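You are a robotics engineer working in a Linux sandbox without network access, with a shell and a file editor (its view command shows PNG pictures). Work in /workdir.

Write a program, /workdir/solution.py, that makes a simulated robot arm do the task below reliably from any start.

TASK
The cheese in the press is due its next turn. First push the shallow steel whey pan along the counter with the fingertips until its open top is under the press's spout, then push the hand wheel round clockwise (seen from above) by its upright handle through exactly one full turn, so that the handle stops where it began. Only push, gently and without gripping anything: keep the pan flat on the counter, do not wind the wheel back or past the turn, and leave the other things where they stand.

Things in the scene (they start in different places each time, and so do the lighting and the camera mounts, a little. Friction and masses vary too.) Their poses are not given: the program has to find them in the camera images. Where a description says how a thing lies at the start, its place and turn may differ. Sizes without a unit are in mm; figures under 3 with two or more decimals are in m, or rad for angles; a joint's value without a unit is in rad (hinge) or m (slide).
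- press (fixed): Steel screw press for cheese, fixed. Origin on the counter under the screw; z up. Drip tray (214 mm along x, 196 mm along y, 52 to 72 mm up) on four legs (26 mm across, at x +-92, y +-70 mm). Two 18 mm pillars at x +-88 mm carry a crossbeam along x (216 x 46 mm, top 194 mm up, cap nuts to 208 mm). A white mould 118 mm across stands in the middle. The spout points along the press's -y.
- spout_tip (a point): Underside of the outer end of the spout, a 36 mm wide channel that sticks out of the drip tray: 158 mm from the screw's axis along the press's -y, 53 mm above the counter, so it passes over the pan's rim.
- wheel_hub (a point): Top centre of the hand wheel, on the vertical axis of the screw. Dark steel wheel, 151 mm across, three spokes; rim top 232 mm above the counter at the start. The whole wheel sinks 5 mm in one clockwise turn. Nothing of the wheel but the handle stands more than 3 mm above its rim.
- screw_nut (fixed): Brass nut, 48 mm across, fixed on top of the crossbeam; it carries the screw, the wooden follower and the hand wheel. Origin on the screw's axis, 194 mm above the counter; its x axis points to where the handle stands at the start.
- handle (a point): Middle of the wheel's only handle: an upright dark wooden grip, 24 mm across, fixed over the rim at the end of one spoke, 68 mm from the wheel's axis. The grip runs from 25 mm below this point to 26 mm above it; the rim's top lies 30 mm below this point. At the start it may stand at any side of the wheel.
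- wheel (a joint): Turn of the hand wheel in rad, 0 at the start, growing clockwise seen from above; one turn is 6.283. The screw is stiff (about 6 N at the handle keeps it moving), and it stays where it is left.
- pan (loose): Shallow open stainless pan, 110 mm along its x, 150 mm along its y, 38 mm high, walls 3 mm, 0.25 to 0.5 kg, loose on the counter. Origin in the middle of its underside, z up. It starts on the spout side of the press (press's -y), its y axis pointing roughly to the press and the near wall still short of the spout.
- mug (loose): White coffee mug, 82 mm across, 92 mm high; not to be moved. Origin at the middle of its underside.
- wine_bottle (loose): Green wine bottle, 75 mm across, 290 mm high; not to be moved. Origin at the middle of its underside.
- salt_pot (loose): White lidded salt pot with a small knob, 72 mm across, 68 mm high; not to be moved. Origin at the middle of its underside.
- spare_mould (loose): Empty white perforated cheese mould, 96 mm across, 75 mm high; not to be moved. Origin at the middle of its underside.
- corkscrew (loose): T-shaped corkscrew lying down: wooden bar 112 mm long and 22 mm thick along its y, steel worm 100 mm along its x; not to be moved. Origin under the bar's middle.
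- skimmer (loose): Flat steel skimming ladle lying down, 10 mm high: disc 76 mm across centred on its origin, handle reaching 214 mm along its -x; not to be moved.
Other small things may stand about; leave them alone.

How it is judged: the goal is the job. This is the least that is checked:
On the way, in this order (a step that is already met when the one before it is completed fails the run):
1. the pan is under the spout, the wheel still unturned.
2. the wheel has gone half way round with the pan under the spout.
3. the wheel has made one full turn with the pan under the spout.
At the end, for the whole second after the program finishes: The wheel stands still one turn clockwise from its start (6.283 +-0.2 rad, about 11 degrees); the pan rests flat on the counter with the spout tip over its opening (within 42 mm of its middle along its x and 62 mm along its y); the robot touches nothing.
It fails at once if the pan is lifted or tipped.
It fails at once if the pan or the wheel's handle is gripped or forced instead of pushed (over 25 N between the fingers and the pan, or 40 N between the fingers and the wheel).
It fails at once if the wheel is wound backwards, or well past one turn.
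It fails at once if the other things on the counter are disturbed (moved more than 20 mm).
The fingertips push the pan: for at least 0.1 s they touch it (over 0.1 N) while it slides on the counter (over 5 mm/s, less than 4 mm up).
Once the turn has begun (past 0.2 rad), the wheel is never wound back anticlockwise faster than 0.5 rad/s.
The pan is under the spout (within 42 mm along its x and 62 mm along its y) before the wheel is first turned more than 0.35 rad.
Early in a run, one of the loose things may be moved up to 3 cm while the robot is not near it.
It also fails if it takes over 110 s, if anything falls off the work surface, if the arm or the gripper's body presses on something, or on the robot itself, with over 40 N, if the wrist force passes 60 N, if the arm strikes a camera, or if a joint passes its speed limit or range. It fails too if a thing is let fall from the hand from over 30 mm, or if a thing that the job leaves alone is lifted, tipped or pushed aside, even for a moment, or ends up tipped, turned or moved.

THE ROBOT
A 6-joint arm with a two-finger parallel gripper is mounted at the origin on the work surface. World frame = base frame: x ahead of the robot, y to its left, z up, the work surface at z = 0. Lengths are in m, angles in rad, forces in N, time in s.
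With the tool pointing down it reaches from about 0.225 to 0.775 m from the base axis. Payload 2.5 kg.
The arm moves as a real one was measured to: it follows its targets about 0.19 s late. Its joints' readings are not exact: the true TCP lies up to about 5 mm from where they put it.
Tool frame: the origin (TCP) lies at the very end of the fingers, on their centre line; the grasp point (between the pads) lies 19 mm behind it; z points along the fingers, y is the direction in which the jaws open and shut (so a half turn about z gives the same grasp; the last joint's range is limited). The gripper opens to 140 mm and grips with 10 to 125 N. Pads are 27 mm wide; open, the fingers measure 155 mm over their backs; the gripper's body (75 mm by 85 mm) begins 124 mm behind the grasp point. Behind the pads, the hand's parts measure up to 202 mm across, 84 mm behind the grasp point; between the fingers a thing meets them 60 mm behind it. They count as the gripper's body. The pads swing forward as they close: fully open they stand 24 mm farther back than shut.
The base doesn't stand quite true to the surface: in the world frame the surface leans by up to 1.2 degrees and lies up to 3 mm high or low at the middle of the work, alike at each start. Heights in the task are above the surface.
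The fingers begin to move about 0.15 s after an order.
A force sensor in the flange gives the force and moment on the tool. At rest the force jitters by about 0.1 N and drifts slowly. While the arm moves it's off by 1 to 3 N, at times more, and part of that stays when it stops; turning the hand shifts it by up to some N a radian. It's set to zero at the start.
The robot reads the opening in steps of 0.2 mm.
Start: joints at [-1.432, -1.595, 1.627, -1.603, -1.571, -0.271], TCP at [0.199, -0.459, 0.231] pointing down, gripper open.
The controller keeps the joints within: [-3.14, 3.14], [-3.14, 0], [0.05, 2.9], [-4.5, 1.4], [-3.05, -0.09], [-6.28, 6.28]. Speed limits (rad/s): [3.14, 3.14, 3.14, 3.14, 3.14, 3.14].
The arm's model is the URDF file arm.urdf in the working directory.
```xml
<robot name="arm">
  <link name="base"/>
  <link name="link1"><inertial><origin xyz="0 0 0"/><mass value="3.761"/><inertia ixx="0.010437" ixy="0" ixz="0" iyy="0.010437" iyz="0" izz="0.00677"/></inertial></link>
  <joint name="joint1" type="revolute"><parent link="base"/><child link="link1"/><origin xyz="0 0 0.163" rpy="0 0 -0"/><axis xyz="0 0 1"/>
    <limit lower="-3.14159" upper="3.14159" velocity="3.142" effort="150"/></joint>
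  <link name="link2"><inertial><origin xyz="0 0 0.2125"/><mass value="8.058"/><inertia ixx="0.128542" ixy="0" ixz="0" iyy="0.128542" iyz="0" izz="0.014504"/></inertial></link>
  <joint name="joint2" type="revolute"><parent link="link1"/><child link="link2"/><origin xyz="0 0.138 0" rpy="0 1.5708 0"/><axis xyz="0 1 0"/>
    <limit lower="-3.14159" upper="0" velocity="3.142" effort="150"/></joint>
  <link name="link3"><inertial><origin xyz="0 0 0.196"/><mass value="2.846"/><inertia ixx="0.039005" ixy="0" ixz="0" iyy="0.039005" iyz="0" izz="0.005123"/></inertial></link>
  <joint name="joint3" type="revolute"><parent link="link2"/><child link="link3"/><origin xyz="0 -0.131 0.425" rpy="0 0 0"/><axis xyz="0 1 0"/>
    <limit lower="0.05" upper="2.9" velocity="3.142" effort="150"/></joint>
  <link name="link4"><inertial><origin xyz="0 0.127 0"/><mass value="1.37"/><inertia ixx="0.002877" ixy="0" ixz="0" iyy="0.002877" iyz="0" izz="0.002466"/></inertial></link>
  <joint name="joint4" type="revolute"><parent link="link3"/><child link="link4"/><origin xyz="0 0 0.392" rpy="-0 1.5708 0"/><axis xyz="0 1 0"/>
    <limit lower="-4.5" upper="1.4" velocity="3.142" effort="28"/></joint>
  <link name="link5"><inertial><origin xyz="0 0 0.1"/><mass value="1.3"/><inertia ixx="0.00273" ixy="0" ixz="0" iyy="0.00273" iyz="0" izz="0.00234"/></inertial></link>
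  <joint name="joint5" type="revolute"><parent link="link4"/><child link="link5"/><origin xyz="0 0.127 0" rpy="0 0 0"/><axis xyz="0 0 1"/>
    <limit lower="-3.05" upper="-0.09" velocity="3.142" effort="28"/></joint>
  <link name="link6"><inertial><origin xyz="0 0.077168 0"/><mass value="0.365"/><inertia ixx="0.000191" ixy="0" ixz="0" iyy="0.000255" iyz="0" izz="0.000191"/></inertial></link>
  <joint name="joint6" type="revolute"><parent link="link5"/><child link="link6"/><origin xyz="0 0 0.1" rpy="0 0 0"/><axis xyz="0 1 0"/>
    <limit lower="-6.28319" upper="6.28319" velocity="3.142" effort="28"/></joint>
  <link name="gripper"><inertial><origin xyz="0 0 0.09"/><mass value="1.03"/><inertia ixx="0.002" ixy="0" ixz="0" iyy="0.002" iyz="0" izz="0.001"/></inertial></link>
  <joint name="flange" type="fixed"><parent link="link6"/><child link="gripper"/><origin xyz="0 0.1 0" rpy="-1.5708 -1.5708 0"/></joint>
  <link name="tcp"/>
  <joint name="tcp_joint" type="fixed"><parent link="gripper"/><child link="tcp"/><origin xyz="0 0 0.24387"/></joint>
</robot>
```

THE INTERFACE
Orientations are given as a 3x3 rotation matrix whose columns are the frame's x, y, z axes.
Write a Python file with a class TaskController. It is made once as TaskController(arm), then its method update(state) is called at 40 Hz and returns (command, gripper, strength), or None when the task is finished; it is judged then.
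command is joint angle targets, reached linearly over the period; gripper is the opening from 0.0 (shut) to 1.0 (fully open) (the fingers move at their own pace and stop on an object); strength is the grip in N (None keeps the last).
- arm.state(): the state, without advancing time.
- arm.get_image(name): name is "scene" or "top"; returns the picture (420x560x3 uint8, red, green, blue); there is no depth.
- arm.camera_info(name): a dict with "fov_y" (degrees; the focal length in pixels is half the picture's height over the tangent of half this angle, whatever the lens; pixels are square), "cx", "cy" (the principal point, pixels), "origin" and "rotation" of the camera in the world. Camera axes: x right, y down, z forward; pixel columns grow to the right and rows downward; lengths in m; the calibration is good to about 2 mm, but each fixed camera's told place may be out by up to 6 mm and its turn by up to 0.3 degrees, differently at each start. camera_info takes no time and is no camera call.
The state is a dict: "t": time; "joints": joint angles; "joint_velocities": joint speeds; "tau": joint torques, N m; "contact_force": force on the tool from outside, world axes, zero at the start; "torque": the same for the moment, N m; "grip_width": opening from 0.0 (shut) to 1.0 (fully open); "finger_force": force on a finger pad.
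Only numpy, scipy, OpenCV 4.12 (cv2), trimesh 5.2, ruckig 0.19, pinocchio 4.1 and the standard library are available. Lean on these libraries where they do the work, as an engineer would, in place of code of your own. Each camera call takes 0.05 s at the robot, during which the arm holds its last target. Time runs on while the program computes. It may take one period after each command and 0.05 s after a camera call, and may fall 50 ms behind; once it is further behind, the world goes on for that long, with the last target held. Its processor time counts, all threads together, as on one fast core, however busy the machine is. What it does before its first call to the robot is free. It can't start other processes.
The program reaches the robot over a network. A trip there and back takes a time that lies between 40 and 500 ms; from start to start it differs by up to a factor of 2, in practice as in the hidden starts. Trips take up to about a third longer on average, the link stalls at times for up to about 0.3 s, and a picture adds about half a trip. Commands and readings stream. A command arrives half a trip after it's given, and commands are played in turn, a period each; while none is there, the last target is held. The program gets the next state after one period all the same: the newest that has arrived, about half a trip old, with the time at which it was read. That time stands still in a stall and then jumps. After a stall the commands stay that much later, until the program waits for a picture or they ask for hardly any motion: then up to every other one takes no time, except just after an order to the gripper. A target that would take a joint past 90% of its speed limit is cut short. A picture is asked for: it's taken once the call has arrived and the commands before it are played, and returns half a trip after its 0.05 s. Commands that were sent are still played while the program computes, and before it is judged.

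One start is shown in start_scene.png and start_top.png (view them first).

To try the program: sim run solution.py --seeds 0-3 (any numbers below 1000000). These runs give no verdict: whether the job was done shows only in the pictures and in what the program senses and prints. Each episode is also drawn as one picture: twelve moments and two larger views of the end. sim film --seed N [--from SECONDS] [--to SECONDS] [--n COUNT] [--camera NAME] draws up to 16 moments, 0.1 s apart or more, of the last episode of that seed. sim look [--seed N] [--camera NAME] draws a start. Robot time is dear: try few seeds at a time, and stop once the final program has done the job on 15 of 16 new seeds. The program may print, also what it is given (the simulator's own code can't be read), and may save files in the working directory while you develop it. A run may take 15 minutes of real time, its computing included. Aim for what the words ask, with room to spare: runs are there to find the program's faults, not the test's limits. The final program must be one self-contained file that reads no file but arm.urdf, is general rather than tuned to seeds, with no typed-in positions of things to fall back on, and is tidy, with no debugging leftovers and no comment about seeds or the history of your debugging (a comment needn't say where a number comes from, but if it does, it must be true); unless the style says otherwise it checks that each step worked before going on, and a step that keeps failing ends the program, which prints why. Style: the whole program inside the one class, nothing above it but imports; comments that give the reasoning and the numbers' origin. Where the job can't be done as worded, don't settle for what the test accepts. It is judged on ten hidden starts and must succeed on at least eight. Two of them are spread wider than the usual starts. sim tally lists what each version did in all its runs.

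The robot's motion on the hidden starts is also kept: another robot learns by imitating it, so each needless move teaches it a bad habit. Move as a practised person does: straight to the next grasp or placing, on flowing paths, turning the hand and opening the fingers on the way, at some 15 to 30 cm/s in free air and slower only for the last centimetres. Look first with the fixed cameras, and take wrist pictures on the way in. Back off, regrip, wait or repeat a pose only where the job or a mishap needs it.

View /workdir/start_scene.png

View /workdir/start_top.png

```bash
cd /workdir; ls -la; sim --help; sim run --help; sim look --help; sim film --help; nproc; python -V
```

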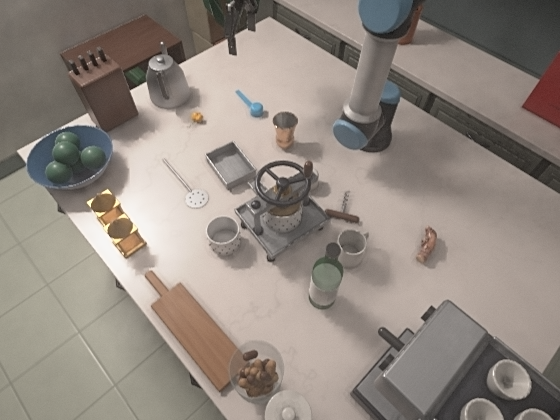

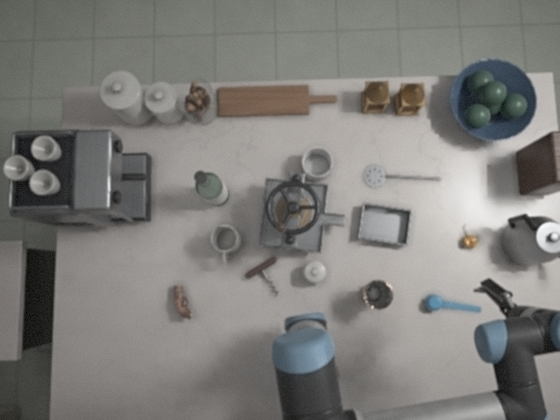

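```text
total 624
drwxr-xr-x  3 agent agent   4096 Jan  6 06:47 .
drwxr-xr-x 23 root  root    4096 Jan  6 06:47 ..
-rw-r--r--  1 agent agent   2854 Jan  1  1970 arm.urdf
drwxr-xr-x  2 agent agent   4096 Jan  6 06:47 pics
-rw-r--r--  1 agent agent 320697 Jan  1  1970 start_scene.png
-rw-r--r--  1 agent agent 298983 Jan  1  1970 start_top.png
usage: sim [-h] {run,look,film,tally} ...

positional arguments:
  {run,look,film,tally}

options:
  -h, --help            show this help message and exit
usage: sim run [-h] [--seeds SEEDS] [--film] program

positional arguments:
  program

options:
  -h, --help     show this help message and exit
  --seeds SEEDS
  --film
usage: sim look [-h] [--seed SEED] [--camera CAMERA]

options:
  -h, --help       show this help message and exit
  --seed SEED
  --camera CAMERA
usage: sim film [-h] [--seed SEED] [--from START] [--to STOP] [--n N]
                [--camera CAMERA]

options:
  -h, --help       show this help message and exit
  --seed SEED
  --from START
  --to STOP
  --n N
  --camera CAMERA
4
Python 3.13.15
```

```bash
cd /workdir; ls pics; for s in 0 1 2 3; do sim look --seed $s; done; ls -la pics; sim tally
```

```text
picture: /workdir/pics/look_1.png
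picture: /workdir/pics/look_2.png
picture: /workdir/pics/look_3.png
picture: /workdir/pics/look_4.png
total 1296
drwxr-xr-x 2 agent agent   4096 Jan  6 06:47 .
drwxr-xr-x 3 agent agent   4096 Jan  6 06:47 ..
-rw-r--r-- 1 agent agent 323982 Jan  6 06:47 look_1.png
-rw-r--r-- 1 agent agent 328152 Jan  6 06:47 look_2.png
-rw-r--r-- 1 agent agent 328693 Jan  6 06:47 look_3.png
-rw-r--r-- 1 agent agent 324855 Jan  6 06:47 look_4.png
no runs yet
```

```bash
cd /workdir; mkdir -p data; cat > probe.py <<'E'
import numpy as np, pickle, time, os
class TaskController:
    def __init__(s, arm):
        s.arm=arm
    def update(s, st):
        a=s.arm; d={'st':st}
        for n in ('top','scene'):
            d[n]=a.get_image(n); d[n+'_info']=a.camera_info(n)
            print(n,d[n+'_info'], a.state()['t'])
        d['top2']=a.get_image('top')
        print(st)
        i=len(os.listdir('/workdir/data'))
        pickle.dump(d,open(f'/workdir/data/p{i:03d}.pkl','wb'))
        return None
E
time sim run probe.py --seeds 0-3; ls data pics
```

```text
seed 0: ran (2.43 s)
  peaks (forces smoothed over 0.04 s; joint_speed as a share of its limit): {'wrist_N': 0.03, 'joint_speed': 0.0}
  printed:
    top {'fov_y': 47.902035812414475, 'cx': 285.52979009049943, 'cy': 214.82762256919554, 'origin': array([0.30950187, 0.05366868, 1.48426302]), 'rotation': array([[-0.00731752, -0.9885856 ,  0.15048247],
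           [-0.99997051,  0.00758487,  0.00120275],
           [-0.00233041, -0.15046924, -0.98861195]])} 0.2583
    scene {'fov_y': 55.01036971323409, 'cx': 281.359322188057, 'cy': 202.97048861283676, 'origin': array([0.92438868, 0.51070375, 1.11337088]), 'rotation': array([[-0.73171716,  0.56721845, -0.37795929],
           [ 0.68142105,  0.62175055, -0.38612383],
           [ 0.01597983, -0.54008285, -0.84146013]])} 0.675
    {'t': 0.0, 'joints': array([-1.43232 , -1.594512,  1.627236, -1.603488, -1.5708  , -0.271344]), 'joint_velocities': array([ 0.00060185, -0.00027436, -0.00065488, -0.00048422, -0.0007397 ,
            0.00011647]), 'tau': array([ 1.33032300e-01, -2.20153641e+01, -2.37020930e+01, -2.69208958e+00,
            9.26129821e-03,  1.97101801e-02]), 'contact_force': array([0., 0., 0.]), 'torque': array([-6.72903191e-05, -9.46796288e-04,  5.72726921e-04]), 'finger_force': 0.0, 'grip_width': 0.999242857142857}
seed 1: ran (2.0 s)
  peaks (forces smoothed over 0.04 s; joint_speed as a share of its limit): {'wrist_N': 0.03, 'joint_speed': 0.0}
  printed:
    top {'fov_y': 47.902035812414475, 'cx': 285.52979009049943, 'cy': 214.82762256919554, 'origin': array([0.29216906, 0.06416433, 1.50550338]), 'rotation': array([[-0.01997185, -0.98728431,  0.15770481],
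           [-0.99976681,  0.02101687,  0.00496142],
           [-0.0082128 , -0.15756895, -0.98747384]])} 0.1667
    scene {'fov_y': 55.01036971323409, 'cx': 281.359322188057, 'cy': 202.97048861283676, 'origin': array([0.92686743, 0.48942969, 1.07489712]), 'rotation': array([[-0.70459624,  0.59257487, -0.39038336],
           [ 0.7094863 ,  0.5984949 , -0.37206591],
           [ 0.01316554, -0.53912789, -0.84212101]])} 0.3917
    {'t': 0.0, 'joints': array([-1.432296, -1.594488,  1.6272  , -1.603512, -1.570788, -0.271284]), 'joint_velocities': array([-1.14073835e-04,  2.30315047e-04, -5.02186149e-04, -9.64307400e-05,
            1.25248621e-03,  1.01980163e-03]), 'tau': array([  0.14371603, -22.07996854, -23.67770898,  -2.68477305,
             0.06370322,   0.0458824 ]), 'contact_force': array([0., 0., 0.]), 'torque': array([0.01097391, 0.00731552, 0.00413509]), 'finger_force': 0.0, 'grip_width': 0.999242857142857}
seed 2: ran (1.97 s)
  peaks (forces smoothed over 0.04 s; joint_speed as a share of its limit): {'wrist_N': 0.03, 'joint_speed': 0.0}
  printed:
    top {'fov_y': 47.902035812414475, 'cx': 285.52979009049943, 'cy': 214.82762256919554, 'origin': array([0.30364181, 0.08110039, 1.51078061]), 'rotation': array([[ 0.01462443, -0.98788944,  0.15446868],
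           [-0.99969459, -0.01752383, -0.0174252 ],
           [ 0.01992106, -0.15416667, -0.98784401]])} 0.1583
    scene {'fov_y': 55.01036971323409, 'cx': 281.359322188057, 'cy': 202.97048861283676, 'origin': array([0.94357991, 0.51691266, 1.09900497]), 'rotation': array([[-0.72314917,  0.57725519, -0.37925153],
           [ 0.69067697,  0.60076033, -0.40255726],
           [-0.00453899, -0.55304925, -0.8331362 ]])} 0.3917
    {'t': 0.0, 'joints': array([-1.43226 , -1.594488,  1.627224, -1.6035  , -1.570824, -0.271272]), 'joint_velocities': array([-0.00024318, -0.00041606,  0.00104023,  0.00032019,  0.00075084,
           -0.00064478]), 'tau': array([ 1.33209287e-01, -2.21233964e+01, -2.37040183e+01, -2.69307173e+00,
            1.37317103e-02, -3.54853712e-02]), 'contact_force': array([0., 0., 0.]), 'torque': array([-0.00016846,  0.00159427,  0.00120223]), 'finger_force': 0.0, 'grip_width': 0.999242857142857}
seed 3: ran (2.21 s)
  peaks (forces smoothed over 0.04 s; joint_speed as a share of its limit): {'wrist_N': 0.03, 'joint_speed': 0.0}
  printed:
    top {'fov_y': 47.902035812414475, 'cx': 285.52979009049943, 'cy': 214.82762256919554, 'origin': array([0.31667829, 0.06429913, 1.51152313]), 'rotation': array([[ 0.02316246, -0.99148196,  0.12816794],
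           [-0.99969185, -0.02182553,  0.01182594],
           [-0.00892787, -0.12840237, -0.99168197]])} 0.2167
    scene {'fov_y': 55.01036971323409, 'cx': 281.359322188057, 'cy': 202.97048861283676, 'origin': array([0.94281398, 0.50146738, 1.10023003]), 'rotation': array([[-0.72013874,  0.58007516, -0.3806744 ],
           [ 0.69382374,  0.60441182, -0.39152901],
           [ 0.00296785, -0.54607615, -0.83773029]])} 0.525
    {'t': 0.0, 'joints': array([-1.432284, -1.594488,  1.6272  , -1.6035  , -1.570764, -0.271296]), 'joint_velocities': array([-4.13672744e-04,  5.65085074e-04,  4.95178160e-04,  5.26273245e-04,
           -8.09863322e-05, -4.01656886e-04]), 'tau': array([ 9.19744285e-02, -2.21963595e+01, -2.37151175e+01, -2.63779898e+00,
            3.69802905e-02, -7.06183805e-03]), 'contact_force': array([0., 0., 0.]), 'torque': array([-0.00863915,  0.00135313,  0.00658584]), 'finger_force': 0.0, 'grip_width': 0.999242857142857}
4 run
data:
p000.pkl
p001.pkl
p002.pkl
p003.pkl

pics:
look_1.png
look_2.png
look_3.png
look_4.png

real	0m6.211s
user	0m0.027s
sys	0m0.009s
```

```bash
cd /workdir; sim run probe.py --seeds 4-27 | grep ^seed | tr '\n' ' '; cat > view.py <<'E'
import pickle,cv2,numpy as np,glob
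fs=sorted(glob.glob('data/p*.pkl'))
D=[pickle.load(open(f,'rb')) for f in fs]
for n in ('top','scene'):
  for k in range(0,24,12):
    ims=[d[n] for d in D[k:k+12]]
    M=np.vstack([np.hstack(ims[i:i+3]) for i in range(0,12,3)])
    cv2.imwrite(f'pics/m_{n}{k}.png',M[...,::-1])
E
python view.py
```

View /workdir/pics/m_top0.png

View /workdir/pics/m_scene0.png

```text
seed 4: ran (2.11 s) seed 5: ran (1.97 s) seed 6: ran (2.04 s) seed 7: ran (1.97 s) seed 8: ran (2.11 s) seed 9: ran (2.28 s) seed 10: ran (2.28 s) seed 11: ran (1.99 s) seed 12: ran (1.97 s) seed 13: ran (2.07 s) seed 14: ran (2.32 s) seed 15: ran (2.44 s) seed 16: ran (2.42 s) seed 17: ran (2.4 s) seed 18: ran (2.13 s) seed 19: ran (2.23 s) seed 20: ran (2.02 s) seed 21: ran (2.32 s) seed 22: ran (1.97 s) seed 23: ran (2.28 s) seed 24: ran (2.37 s) seed 25: ran (2.01 s) seed 26: ran (1.98 s) seed 27: ran (2.35 s)
```

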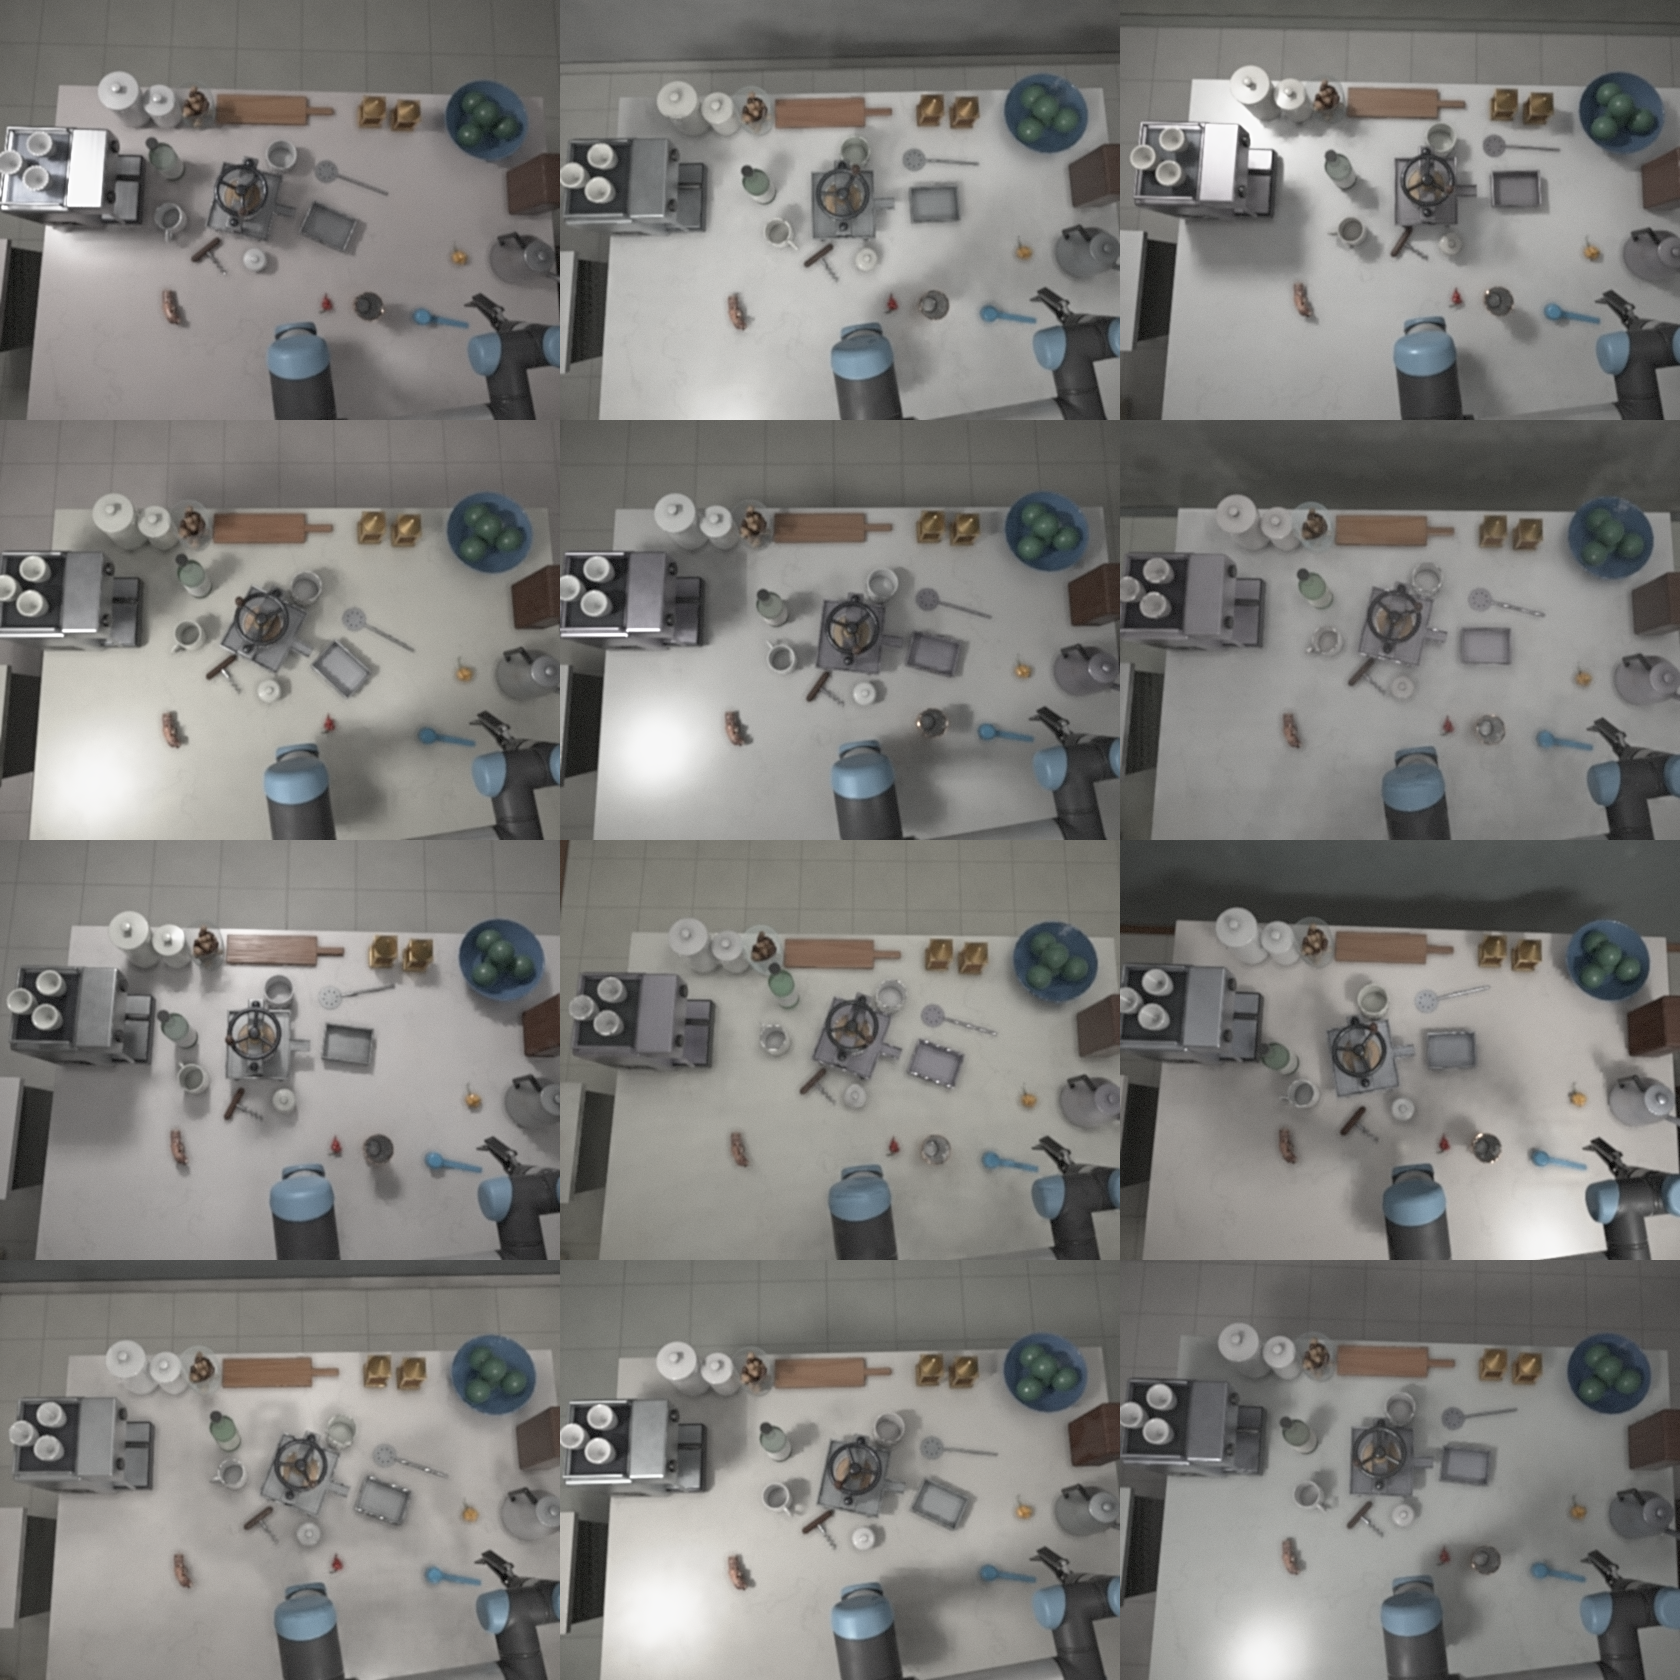

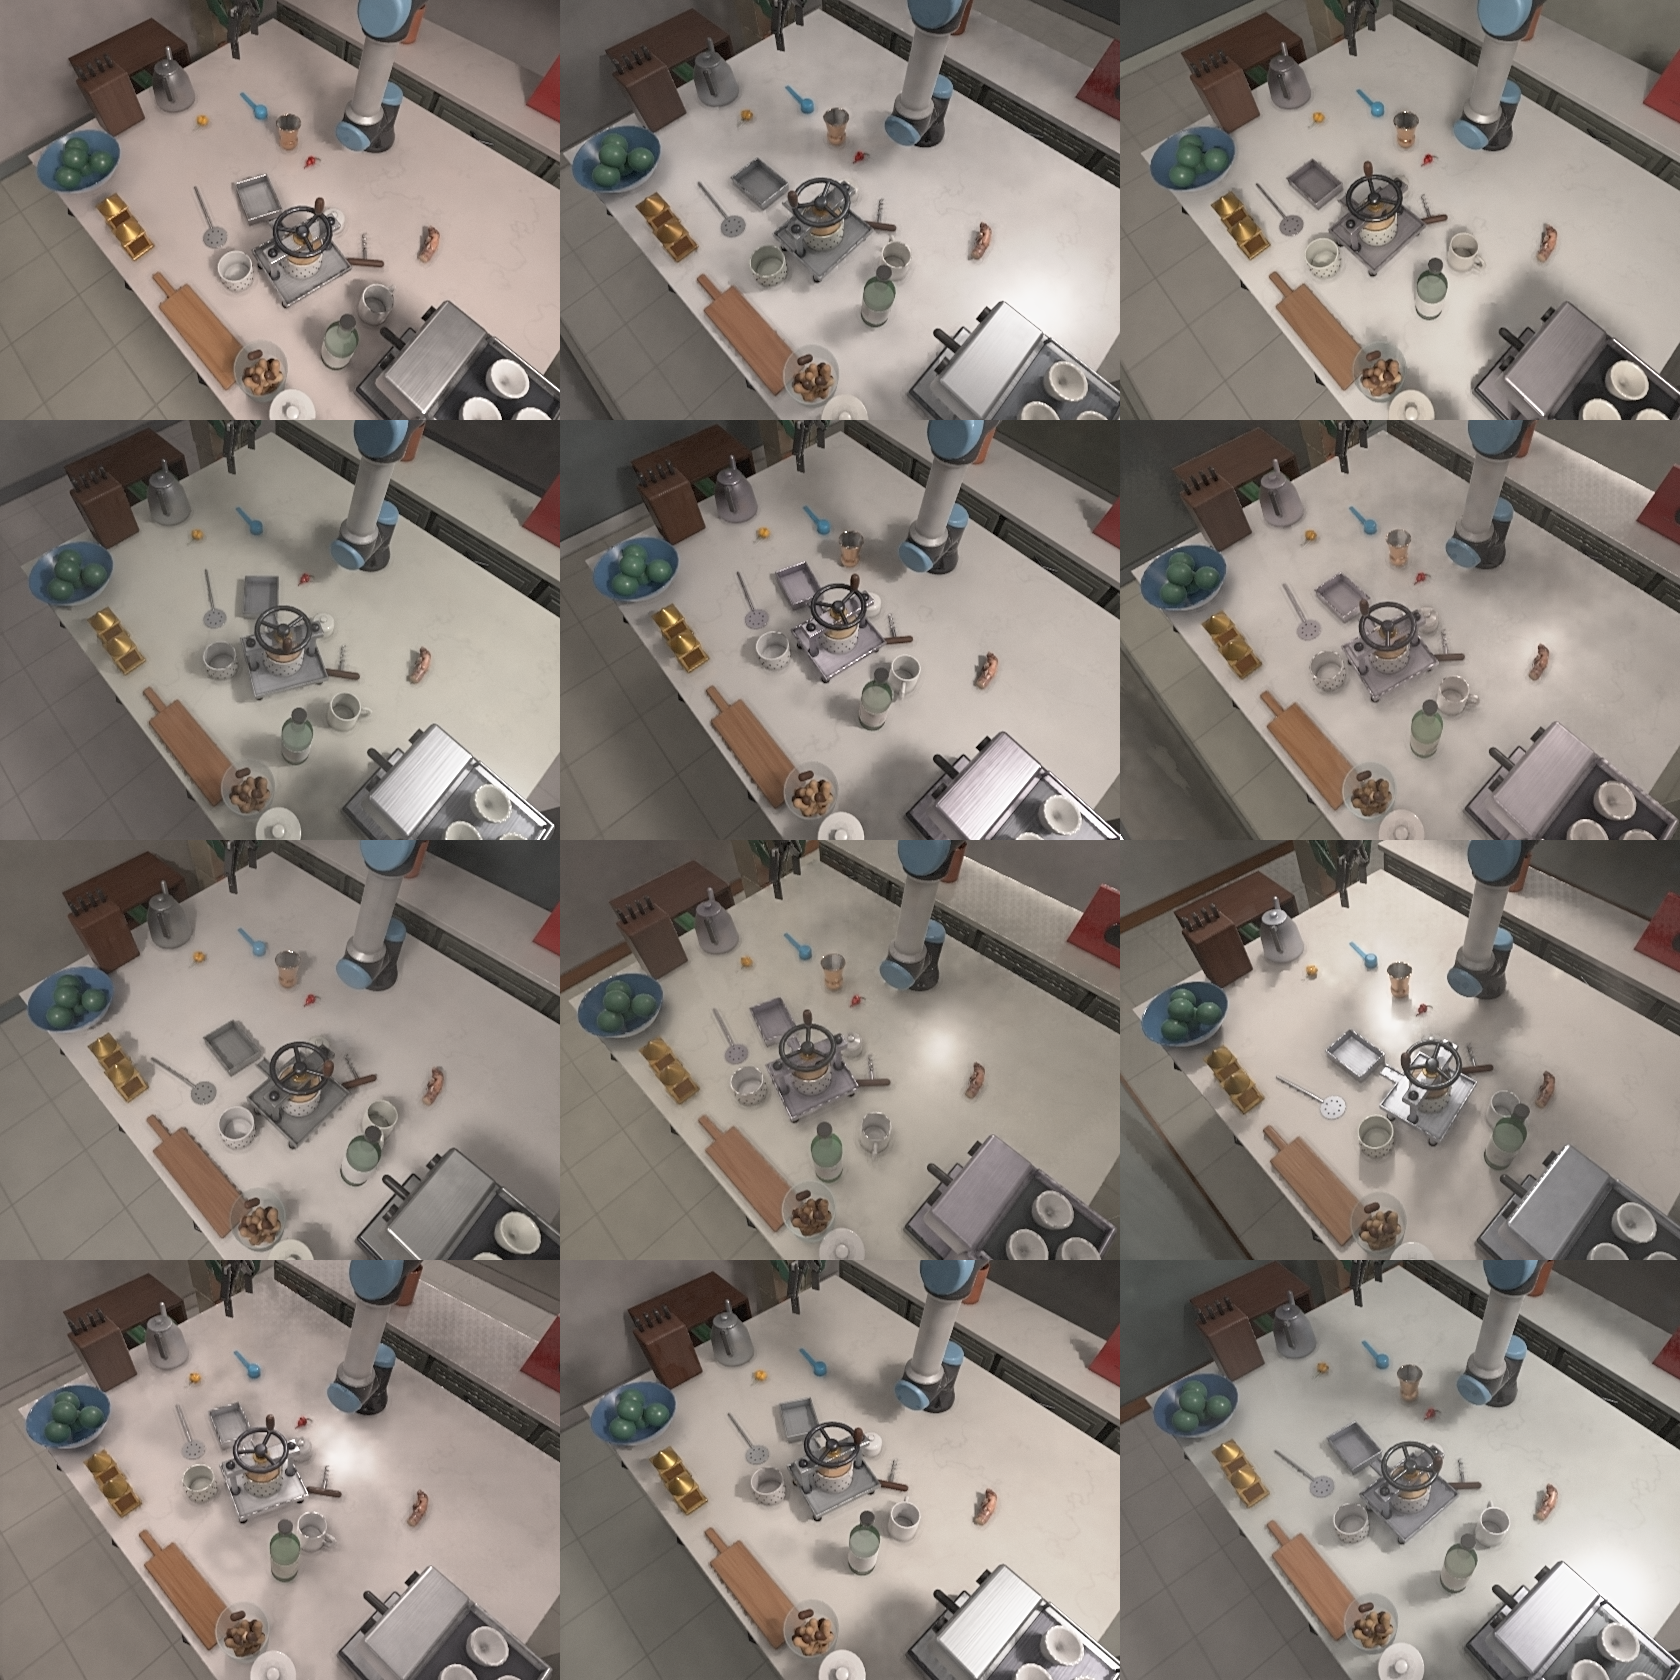

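```bash
cd /workdir; cat > view.py <<'E'
import pickle,cv2,numpy as np,glob
fs=sorted(glob.glob('data/p*.pkl'))
D=[pickle.load(open(f,'rb')) for f in fs]
rows=[]
for i in (0,1,5,8):
    d=D[i]
    a=cv2.resize(d['top'][130:270,195:425],None,fx=4,fy=4,interpolation=cv2.INTER_CUBIC)
    b=cv2.resize(d['scene'][150:290,170:370],None,fx=4,fy=4,interpolation=cv2.INTER_CUBIC)
    rows.append(np.hstack([a,b]))
cv2.imwrite('pics/z.png',np.vstack(rows)[...,::-1])
print(np.std(D[0]['top'].astype(float)-D[0]['top2'])/2**.5)
E
python view.py
```

View /workdir/pics/z.png

```text
2.0380529192850476
```

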